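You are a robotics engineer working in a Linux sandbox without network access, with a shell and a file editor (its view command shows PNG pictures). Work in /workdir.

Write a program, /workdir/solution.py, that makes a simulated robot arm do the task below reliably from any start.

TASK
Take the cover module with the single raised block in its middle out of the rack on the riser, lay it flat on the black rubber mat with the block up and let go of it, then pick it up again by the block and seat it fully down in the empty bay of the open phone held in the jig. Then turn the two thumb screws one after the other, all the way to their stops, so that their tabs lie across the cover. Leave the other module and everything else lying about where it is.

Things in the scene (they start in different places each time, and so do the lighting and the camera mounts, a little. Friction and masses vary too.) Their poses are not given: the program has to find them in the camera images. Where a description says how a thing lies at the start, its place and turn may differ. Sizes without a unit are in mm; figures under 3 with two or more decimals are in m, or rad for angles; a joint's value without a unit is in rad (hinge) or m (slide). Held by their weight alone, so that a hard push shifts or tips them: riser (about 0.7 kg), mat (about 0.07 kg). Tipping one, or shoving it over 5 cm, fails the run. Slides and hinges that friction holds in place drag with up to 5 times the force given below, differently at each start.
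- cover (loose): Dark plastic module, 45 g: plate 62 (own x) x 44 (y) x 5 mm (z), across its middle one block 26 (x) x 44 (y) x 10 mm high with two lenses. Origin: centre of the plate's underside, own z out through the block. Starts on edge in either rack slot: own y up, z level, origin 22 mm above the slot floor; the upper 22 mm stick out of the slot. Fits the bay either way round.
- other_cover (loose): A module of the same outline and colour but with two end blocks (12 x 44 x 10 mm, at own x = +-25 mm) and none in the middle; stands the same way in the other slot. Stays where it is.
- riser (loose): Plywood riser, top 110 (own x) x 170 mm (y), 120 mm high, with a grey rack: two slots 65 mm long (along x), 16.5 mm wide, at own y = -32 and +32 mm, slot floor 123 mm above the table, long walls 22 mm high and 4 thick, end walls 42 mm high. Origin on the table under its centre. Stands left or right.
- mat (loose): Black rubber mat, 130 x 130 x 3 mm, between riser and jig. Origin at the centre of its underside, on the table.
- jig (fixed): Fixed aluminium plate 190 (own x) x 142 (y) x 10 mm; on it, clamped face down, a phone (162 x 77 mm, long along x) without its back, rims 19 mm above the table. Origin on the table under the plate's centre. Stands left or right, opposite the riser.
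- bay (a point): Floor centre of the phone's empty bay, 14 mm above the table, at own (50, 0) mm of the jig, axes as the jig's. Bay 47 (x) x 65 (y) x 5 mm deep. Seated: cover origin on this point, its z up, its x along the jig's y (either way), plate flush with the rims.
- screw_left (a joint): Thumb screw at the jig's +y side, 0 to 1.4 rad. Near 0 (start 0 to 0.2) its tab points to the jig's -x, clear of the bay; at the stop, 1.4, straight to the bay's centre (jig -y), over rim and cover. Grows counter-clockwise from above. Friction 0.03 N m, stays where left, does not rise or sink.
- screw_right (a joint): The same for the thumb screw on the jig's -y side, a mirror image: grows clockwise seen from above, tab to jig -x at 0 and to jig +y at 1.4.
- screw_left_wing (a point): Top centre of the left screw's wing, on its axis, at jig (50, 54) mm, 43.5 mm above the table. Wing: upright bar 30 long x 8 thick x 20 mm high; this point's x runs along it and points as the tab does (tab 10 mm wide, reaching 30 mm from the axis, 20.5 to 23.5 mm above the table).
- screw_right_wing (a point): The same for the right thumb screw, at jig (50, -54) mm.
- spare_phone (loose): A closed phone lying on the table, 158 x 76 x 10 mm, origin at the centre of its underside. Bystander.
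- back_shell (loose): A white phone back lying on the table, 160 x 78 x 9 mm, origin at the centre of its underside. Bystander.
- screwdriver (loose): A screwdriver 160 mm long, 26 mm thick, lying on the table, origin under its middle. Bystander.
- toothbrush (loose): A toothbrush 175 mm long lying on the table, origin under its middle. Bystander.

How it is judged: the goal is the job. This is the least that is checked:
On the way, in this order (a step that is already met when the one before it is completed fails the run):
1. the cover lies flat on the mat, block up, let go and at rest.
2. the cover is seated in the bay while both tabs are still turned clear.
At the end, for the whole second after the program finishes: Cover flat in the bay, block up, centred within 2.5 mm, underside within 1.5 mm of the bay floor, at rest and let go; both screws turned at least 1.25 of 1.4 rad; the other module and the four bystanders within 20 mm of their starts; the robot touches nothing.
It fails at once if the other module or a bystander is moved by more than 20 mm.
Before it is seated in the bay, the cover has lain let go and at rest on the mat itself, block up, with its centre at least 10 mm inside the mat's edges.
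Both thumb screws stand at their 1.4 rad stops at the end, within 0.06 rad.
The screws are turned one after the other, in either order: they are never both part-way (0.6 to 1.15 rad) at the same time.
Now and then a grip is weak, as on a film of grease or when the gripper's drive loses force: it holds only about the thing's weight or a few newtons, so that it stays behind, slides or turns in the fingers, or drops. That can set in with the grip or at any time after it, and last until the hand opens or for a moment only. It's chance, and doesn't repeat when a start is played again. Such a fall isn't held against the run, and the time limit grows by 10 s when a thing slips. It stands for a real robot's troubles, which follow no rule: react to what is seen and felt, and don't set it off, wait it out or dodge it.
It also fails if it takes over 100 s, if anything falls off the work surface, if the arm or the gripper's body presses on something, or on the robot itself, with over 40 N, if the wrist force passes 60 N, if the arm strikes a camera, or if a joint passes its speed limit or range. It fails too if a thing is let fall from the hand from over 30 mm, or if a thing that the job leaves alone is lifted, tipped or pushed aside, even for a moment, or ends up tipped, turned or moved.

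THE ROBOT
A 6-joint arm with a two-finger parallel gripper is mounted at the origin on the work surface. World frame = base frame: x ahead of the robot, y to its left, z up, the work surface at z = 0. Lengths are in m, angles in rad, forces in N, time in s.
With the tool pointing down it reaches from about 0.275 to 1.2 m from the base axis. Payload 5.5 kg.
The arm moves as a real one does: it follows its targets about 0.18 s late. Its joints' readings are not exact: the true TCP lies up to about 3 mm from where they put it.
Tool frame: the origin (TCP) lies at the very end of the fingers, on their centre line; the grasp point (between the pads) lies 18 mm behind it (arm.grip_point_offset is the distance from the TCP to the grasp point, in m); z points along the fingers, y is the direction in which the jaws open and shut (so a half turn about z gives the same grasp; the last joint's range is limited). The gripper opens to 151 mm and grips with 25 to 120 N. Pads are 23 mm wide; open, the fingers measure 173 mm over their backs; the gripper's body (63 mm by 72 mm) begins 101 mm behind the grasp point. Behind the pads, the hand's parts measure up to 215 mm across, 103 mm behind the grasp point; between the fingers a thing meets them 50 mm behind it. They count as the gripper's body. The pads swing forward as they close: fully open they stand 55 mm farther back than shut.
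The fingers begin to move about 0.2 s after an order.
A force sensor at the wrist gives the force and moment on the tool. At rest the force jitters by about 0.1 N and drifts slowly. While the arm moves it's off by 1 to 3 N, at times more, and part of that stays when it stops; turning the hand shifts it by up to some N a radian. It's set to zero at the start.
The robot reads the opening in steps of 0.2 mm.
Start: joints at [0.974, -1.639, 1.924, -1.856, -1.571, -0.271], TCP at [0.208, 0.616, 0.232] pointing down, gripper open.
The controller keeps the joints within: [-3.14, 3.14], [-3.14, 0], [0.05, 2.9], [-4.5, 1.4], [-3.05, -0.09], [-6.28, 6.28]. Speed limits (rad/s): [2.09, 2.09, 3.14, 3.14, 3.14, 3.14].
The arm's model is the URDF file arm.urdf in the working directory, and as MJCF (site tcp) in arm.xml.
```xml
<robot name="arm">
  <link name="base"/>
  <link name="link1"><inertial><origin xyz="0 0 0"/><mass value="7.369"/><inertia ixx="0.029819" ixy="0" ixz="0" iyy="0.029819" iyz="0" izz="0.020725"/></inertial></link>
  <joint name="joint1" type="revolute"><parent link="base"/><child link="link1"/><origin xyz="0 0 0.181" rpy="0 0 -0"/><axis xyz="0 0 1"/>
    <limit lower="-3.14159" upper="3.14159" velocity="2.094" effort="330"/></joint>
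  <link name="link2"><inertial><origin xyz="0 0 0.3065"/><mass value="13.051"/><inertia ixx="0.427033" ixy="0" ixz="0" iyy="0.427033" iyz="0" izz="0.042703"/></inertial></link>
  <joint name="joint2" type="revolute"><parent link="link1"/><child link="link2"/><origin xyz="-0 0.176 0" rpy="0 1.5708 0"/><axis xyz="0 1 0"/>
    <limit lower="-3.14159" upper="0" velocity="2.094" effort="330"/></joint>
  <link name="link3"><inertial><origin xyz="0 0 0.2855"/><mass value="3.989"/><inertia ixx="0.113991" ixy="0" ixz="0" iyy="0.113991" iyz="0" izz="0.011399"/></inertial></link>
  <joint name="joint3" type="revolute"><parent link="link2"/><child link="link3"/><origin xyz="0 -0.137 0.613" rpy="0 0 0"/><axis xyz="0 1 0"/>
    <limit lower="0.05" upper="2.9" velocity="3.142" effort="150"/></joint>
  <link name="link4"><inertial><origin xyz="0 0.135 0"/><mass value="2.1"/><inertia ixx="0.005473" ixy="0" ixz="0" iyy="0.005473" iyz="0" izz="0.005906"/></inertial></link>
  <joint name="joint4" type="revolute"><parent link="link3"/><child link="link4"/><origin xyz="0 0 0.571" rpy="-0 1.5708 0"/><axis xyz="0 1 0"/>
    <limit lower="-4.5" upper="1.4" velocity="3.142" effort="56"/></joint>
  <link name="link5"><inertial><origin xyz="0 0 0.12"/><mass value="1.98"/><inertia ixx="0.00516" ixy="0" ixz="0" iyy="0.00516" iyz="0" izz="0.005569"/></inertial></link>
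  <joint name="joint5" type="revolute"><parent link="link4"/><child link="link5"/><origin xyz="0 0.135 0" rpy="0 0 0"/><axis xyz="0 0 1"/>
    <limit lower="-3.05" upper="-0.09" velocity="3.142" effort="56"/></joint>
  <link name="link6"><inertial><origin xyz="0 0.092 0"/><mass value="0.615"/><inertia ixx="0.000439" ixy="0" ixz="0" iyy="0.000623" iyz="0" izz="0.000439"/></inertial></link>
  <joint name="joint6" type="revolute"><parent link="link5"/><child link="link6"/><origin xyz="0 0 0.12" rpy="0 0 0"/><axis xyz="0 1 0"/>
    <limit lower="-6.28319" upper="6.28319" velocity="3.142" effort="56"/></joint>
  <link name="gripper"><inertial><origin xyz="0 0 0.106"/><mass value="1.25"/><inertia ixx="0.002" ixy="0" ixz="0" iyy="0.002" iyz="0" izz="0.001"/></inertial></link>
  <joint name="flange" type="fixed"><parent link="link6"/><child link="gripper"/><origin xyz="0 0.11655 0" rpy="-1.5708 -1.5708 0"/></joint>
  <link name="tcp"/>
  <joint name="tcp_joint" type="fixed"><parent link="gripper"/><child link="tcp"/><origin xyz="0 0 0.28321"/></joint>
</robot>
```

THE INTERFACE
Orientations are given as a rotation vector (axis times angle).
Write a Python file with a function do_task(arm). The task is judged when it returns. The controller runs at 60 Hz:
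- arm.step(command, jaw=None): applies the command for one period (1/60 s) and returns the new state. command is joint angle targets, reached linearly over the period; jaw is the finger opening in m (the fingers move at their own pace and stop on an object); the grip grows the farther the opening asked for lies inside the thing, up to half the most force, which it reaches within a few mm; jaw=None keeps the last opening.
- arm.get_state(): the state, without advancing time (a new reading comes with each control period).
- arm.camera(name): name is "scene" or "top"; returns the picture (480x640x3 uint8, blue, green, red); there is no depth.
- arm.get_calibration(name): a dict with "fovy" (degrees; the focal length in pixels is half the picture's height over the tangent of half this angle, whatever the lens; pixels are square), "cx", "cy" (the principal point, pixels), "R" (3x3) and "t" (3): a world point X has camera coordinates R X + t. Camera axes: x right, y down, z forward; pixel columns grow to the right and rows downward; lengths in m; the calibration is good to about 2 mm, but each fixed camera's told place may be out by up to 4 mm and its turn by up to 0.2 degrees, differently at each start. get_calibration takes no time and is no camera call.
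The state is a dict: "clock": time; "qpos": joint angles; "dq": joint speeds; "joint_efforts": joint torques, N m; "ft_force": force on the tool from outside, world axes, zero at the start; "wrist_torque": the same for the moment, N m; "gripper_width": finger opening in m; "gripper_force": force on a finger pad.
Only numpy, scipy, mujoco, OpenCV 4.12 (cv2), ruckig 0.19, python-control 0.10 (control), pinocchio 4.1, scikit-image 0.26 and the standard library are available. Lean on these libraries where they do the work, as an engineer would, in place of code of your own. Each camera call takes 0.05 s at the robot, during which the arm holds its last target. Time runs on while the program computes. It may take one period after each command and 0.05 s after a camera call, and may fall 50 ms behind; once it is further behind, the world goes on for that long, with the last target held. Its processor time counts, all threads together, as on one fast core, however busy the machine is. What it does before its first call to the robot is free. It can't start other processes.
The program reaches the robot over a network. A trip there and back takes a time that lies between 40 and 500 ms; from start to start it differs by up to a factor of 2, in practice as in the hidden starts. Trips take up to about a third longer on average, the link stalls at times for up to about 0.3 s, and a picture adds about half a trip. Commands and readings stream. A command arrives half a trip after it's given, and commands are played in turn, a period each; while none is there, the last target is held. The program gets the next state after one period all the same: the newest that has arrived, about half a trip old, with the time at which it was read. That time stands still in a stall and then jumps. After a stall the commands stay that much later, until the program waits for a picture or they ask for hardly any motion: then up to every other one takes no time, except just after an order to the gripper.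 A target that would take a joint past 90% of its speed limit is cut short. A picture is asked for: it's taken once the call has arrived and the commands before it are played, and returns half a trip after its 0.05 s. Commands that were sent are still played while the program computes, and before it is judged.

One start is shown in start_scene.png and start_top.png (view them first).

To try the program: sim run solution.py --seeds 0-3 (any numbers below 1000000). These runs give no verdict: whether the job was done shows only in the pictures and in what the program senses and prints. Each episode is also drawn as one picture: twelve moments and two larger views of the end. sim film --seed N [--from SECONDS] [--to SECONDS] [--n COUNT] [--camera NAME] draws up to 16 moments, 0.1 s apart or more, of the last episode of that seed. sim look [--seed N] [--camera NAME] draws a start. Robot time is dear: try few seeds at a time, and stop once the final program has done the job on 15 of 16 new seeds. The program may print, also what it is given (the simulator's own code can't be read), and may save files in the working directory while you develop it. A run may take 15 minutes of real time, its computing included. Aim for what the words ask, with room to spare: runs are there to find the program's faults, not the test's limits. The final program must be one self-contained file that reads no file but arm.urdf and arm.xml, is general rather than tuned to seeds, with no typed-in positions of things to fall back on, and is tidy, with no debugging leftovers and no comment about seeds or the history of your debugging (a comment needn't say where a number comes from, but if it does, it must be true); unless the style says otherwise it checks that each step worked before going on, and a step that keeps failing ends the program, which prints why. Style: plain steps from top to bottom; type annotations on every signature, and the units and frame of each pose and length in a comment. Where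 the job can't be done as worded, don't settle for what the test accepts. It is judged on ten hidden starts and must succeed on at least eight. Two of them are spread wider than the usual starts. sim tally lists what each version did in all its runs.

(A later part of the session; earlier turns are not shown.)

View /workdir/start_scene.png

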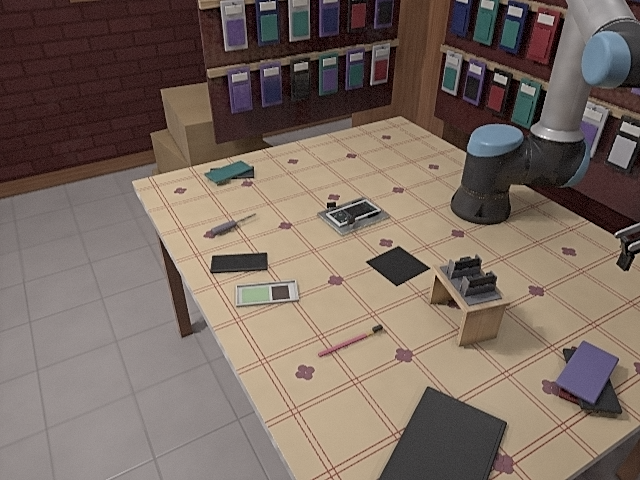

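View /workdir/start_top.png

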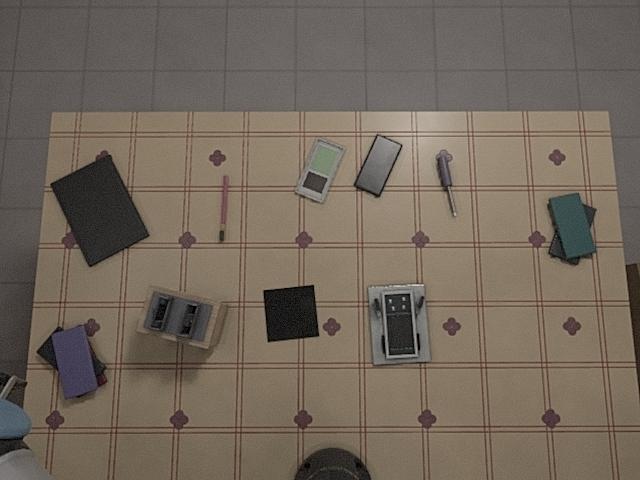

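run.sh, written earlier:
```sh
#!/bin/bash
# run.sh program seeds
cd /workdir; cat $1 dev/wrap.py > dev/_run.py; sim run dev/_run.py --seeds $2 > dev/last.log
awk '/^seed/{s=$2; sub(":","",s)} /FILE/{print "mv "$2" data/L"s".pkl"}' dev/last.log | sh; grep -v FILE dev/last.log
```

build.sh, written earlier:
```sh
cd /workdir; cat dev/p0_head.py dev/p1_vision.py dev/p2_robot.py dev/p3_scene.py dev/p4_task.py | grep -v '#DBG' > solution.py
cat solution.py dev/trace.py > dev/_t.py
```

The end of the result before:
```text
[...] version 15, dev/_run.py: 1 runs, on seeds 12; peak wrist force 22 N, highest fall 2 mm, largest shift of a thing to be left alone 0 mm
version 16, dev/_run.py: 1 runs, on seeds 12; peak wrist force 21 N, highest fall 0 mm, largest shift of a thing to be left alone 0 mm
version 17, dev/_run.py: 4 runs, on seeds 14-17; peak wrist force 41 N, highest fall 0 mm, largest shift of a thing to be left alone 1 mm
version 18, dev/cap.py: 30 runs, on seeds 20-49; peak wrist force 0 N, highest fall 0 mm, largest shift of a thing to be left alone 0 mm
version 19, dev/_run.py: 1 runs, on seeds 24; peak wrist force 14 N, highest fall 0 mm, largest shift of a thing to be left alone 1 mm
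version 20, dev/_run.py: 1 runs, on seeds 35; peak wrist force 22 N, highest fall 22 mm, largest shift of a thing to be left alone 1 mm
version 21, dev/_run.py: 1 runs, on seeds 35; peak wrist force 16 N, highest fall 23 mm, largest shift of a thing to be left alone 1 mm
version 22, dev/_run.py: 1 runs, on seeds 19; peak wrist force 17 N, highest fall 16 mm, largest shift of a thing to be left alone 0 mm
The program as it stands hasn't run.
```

```bash
cd /workdir && time sim run solution.py --seeds 100-103
```

```text
seed 100: ran (61.61 s, 1.89 s of it while the program computed)
  peaks (forces smoothed over 0.04 s; joint_speed as a share of its limit): {'wrist_N': 15.35, 'joint_speed': 0.7}
  printed:
    Done: the cover is seated and both screws are at their stops.
seed 101: ran (64.15 s, 2.31 s of it while the program computed)
  peaks (forces smoothed over 0.04 s; joint_speed as a share of its limit): {'wrist_N': 16.76, 'joint_speed': 0.7}
  printed:
    Done: the cover is seated and both screws are at their stops.
seed 102: ran (109.76 s, 3.98 s of it while the program computed)
  peaks (forces smoothed over 0.04 s; joint_speed as a share of its limit): {'wrist_N': 17.53, 'joint_speed': 0.7}
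  printed:
    Looking for the cover again: the cover has slipped out of the fingers.
    Looking for the cover again: the cover has slipped out of the fingers.
    Done: the cover is seated and both screws are at their stops.
seed 103: ran (64.93 s, 2.09 s of it while the program computed)
  peaks (forces smoothed over 0.04 s; joint_speed as a share of its limit): {'wrist_N': 17.83, 'joint_speed': 0.7}
  printed:
    Done: the cover is seated and both screws are at their stops.
seed 100 drawn, picture: /workdir/pics/film_79_100.png
seed 101 drawn, picture: /workdir/pics/film_79_101.png
seed 102 drawn, picture: /workdir/pics/film_79_102.png
seed 103 drawn, picture: /workdir/pics/film_79_103.png
4 run

real	2m48.910s
user	0m0.050s
sys	0m0.013s
```

View /workdir/pics/film_79_102.png

View /workdir/pics/film_79_100.png

```bash
cd /workdir && sim tally | tail -4
```

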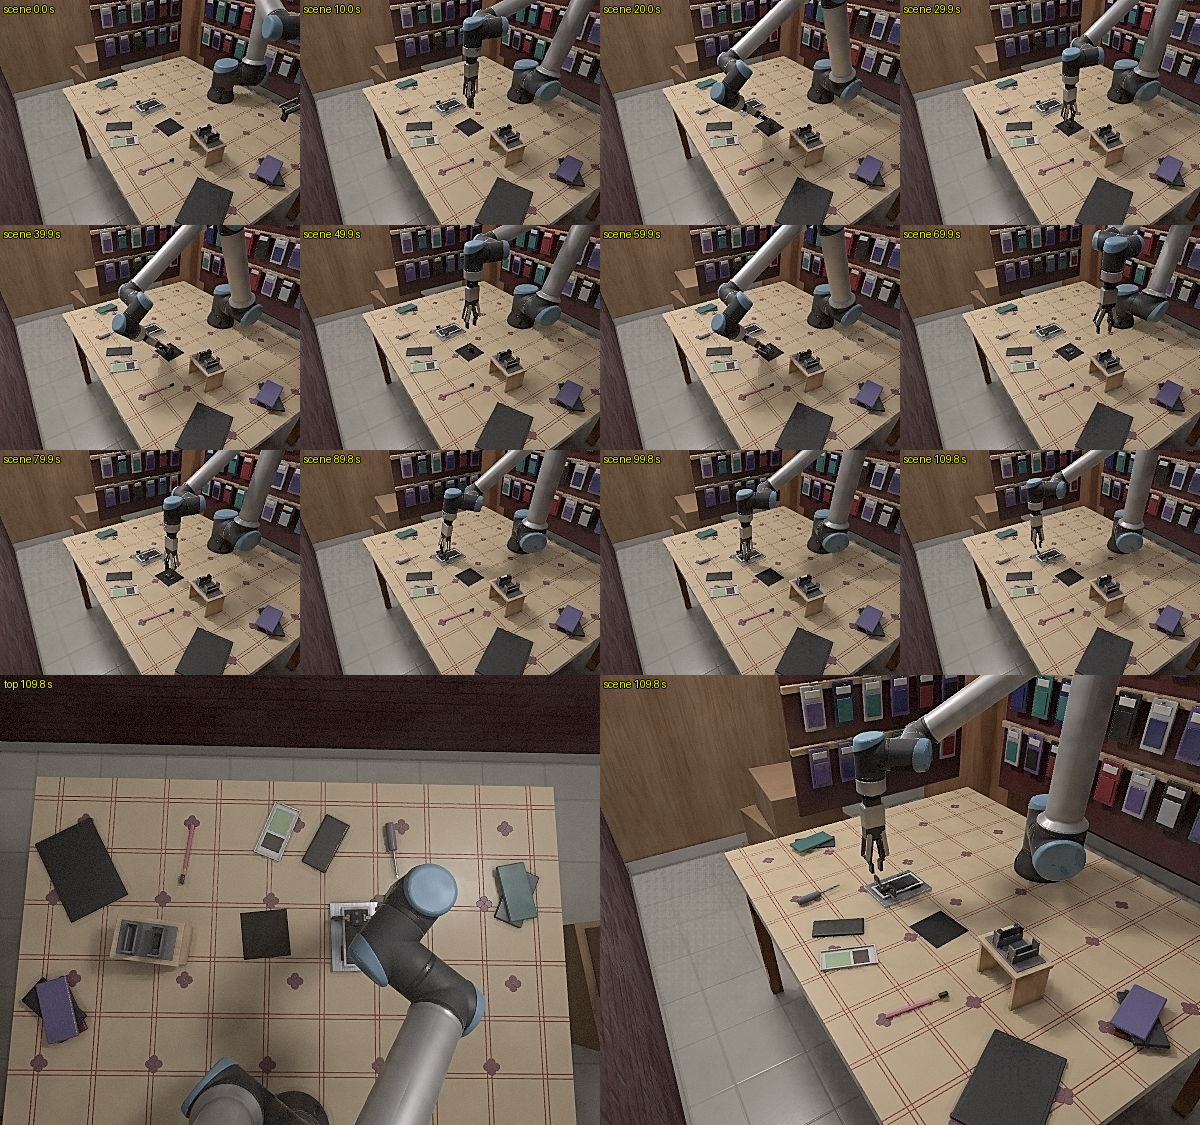

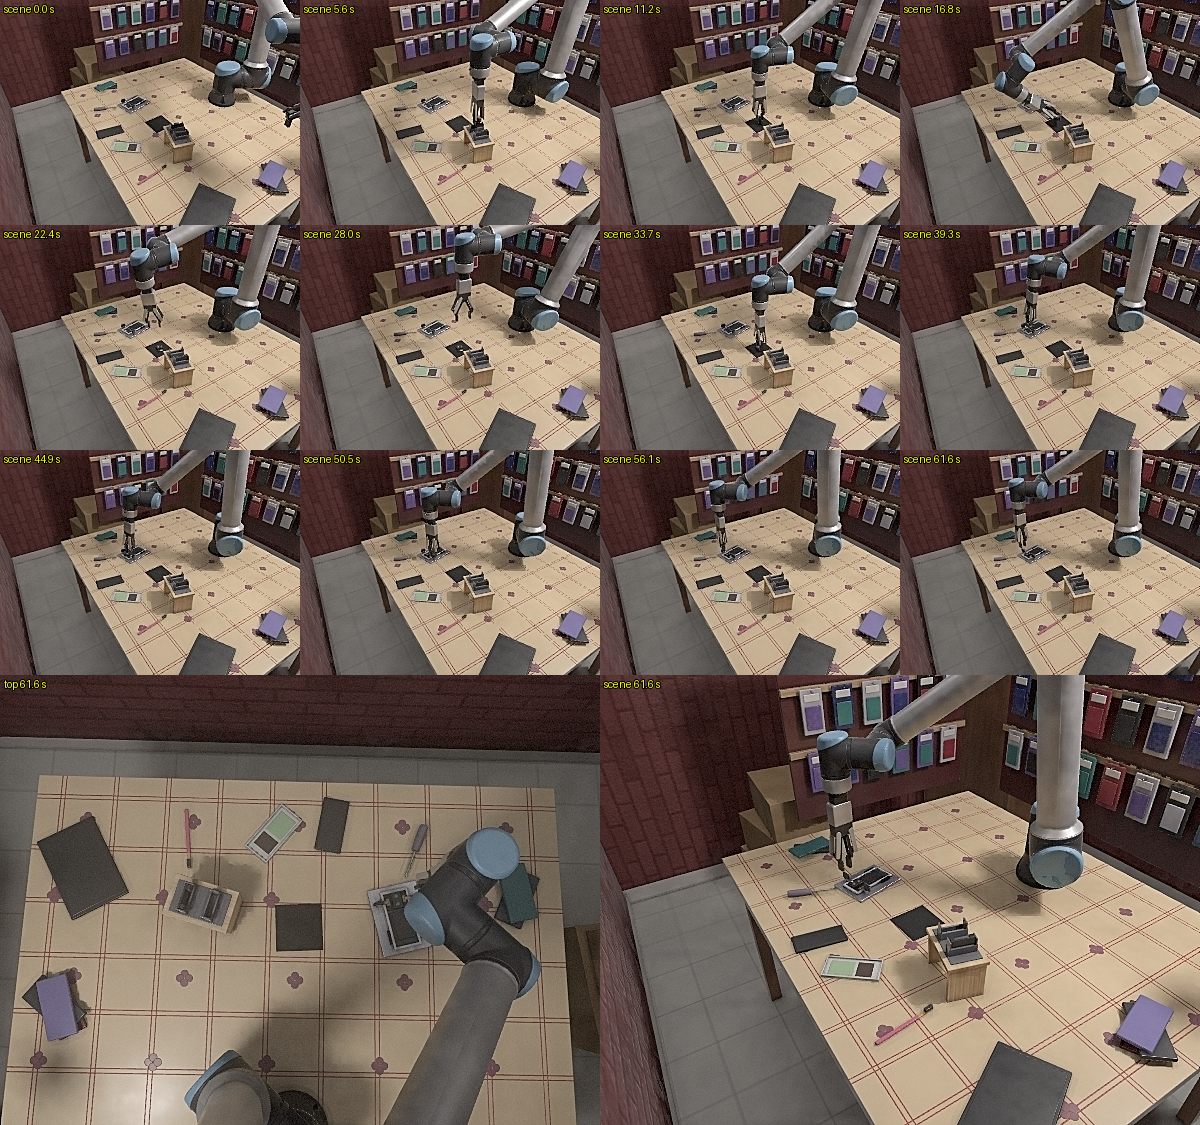

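```text
version 20, dev/_run.py: 1 runs, on seeds 35; peak wrist force 22 N, highest fall 22 mm, largest shift of a thing to be left alone 1 mm
version 21, dev/_run.py: 1 runs, on seeds 35; peak wrist force 16 N, highest fall 23 mm, largest shift of a thing to be left alone 1 mm
version 22, dev/_run.py: 1 runs, on seeds 19; peak wrist force 17 N, highest fall 16 mm, largest shift of a thing to be left alone 0 mm
version 23, solution.py as it stands: 4 runs, on seeds 100-103; peak wrist force 18 N, highest fall 0 mm, largest shift of a thing to be left alone 1 mm
```

```bash
cd /workdir && sim film --seed 102 --from 17 --to 24 --n 16 --camera scene; sim film --seed 102 --from 38 --to 46 --n 16 --camera scene; ls -t pics | head -3
```

```text
picture: /workdir/pics/part_1_102.png
picture: /workdir/pics/part_2_102.png
part_2_102.png
part_1_102.png
film_79_103.png
```

View /workdir/pics/part_1_102.png

View /workdir/pics/part_2_102.png

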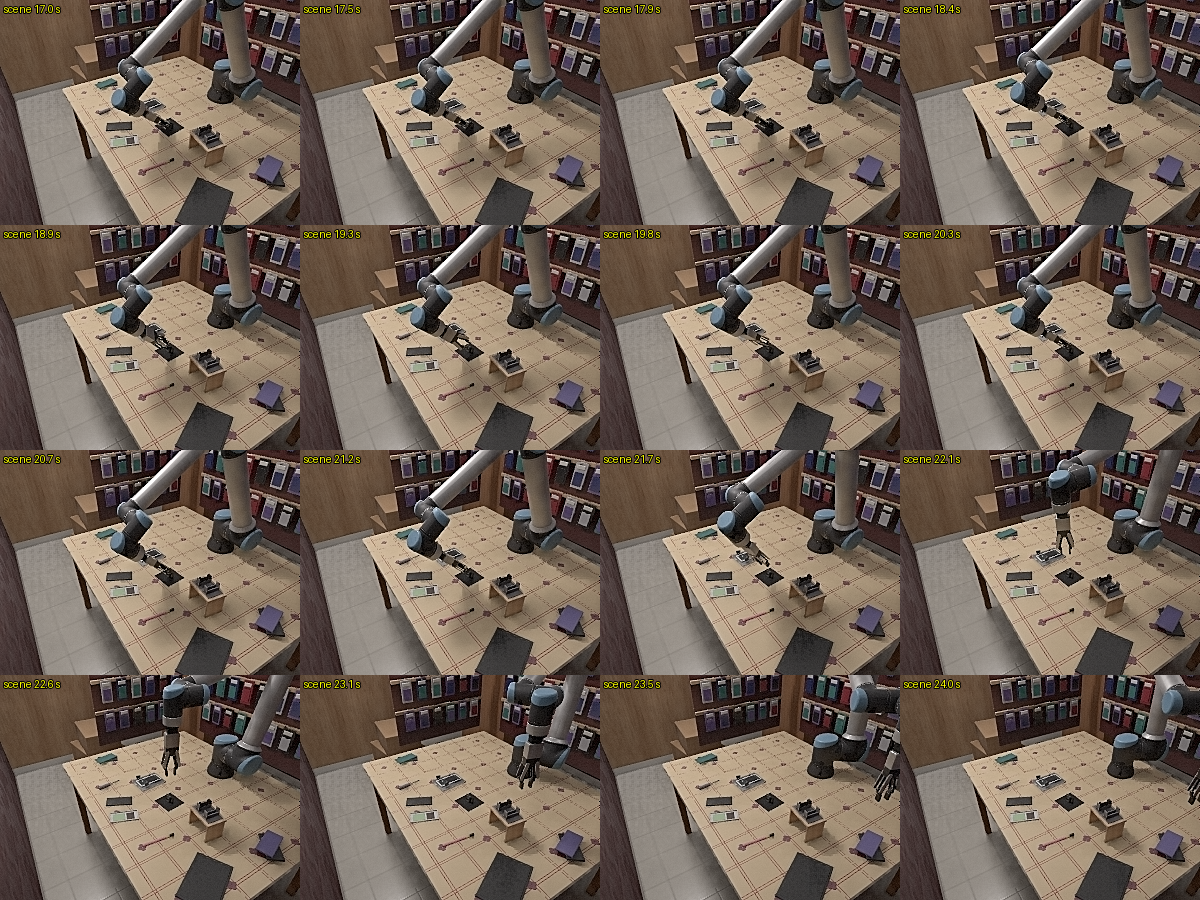

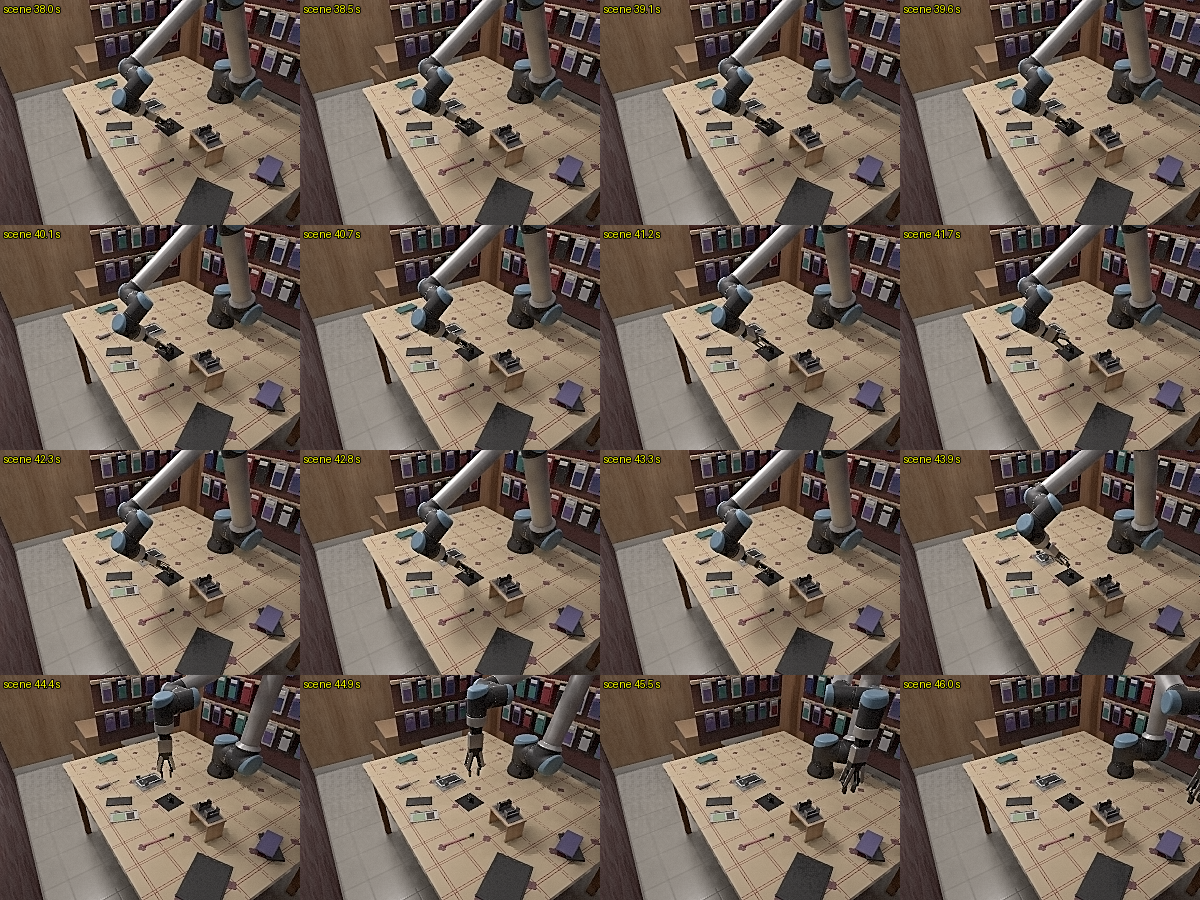

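```bash
cd /workdir && cat dev/run.sh; cat dev/build.sh; sh dev/run.sh dev/_t.py 102
```

```text
#!/bin/bash
# run.sh program seeds
cd /workdir; cat $1 dev/wrap.py > dev/_run.py; sim run dev/_run.py --seeds $2 > dev/last.log
awk '/^seed/{s=$2; sub(":","",s)} /FILE/{print "mv "$2" data/L"s".pkl"}' dev/last.log | sh; grep -v FILE dev/last.log
cd /workdir; cat dev/p0_head.py dev/p1_vision.py dev/p2_robot.py dev/p3_scene.py dev/p4_task.py | grep -v '#DBG' > solution.py
cat solution.py dev/trace.py > dev/_t.py
seed 102: ran (62.89 s, 1.4 s of it while the program computed)
  peaks (forces smoothed over 0.04 s; joint_speed as a share of its limit): {'wrist_N': 14.43, 'joint_speed': 0.7}
  printed:
      0.0 survey ((1, -1), [485.5, 370.4], [511.9, 86.0], [509.0, -165.6])
      6.7 take (0.015, [-0.1, -1.1, 0.0], 22)
     13.0 set_down [0.0, 0.0, 0.9]
     16.9 take (0.026, [0.2, -2.0, -0.0], 15)
     22.4 set_down [0.0, 0.0, 1.7]
     25.4 find_cover ('up', [1.6, 0.7, 3.0], 0.028)
     31.6 take (0.044, [-3.1, -0.4, 0.0], 12)
     38.4 take_by_block ([0.0, 0.0, -0.3], 12)
     50.1 seat ([-0.2, -2.0, 0.0], 'flush', [-0.0], 'offset', [-3.2, -1.5, -0.3])
     55.1 turn_screw 1.73
     60.9 turn_screw 1.73
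    Done: the cover is seated and both screws are at their stops.
seed 102 drawn, picture: /workdir/pics/film_80_102.png
1 run
```

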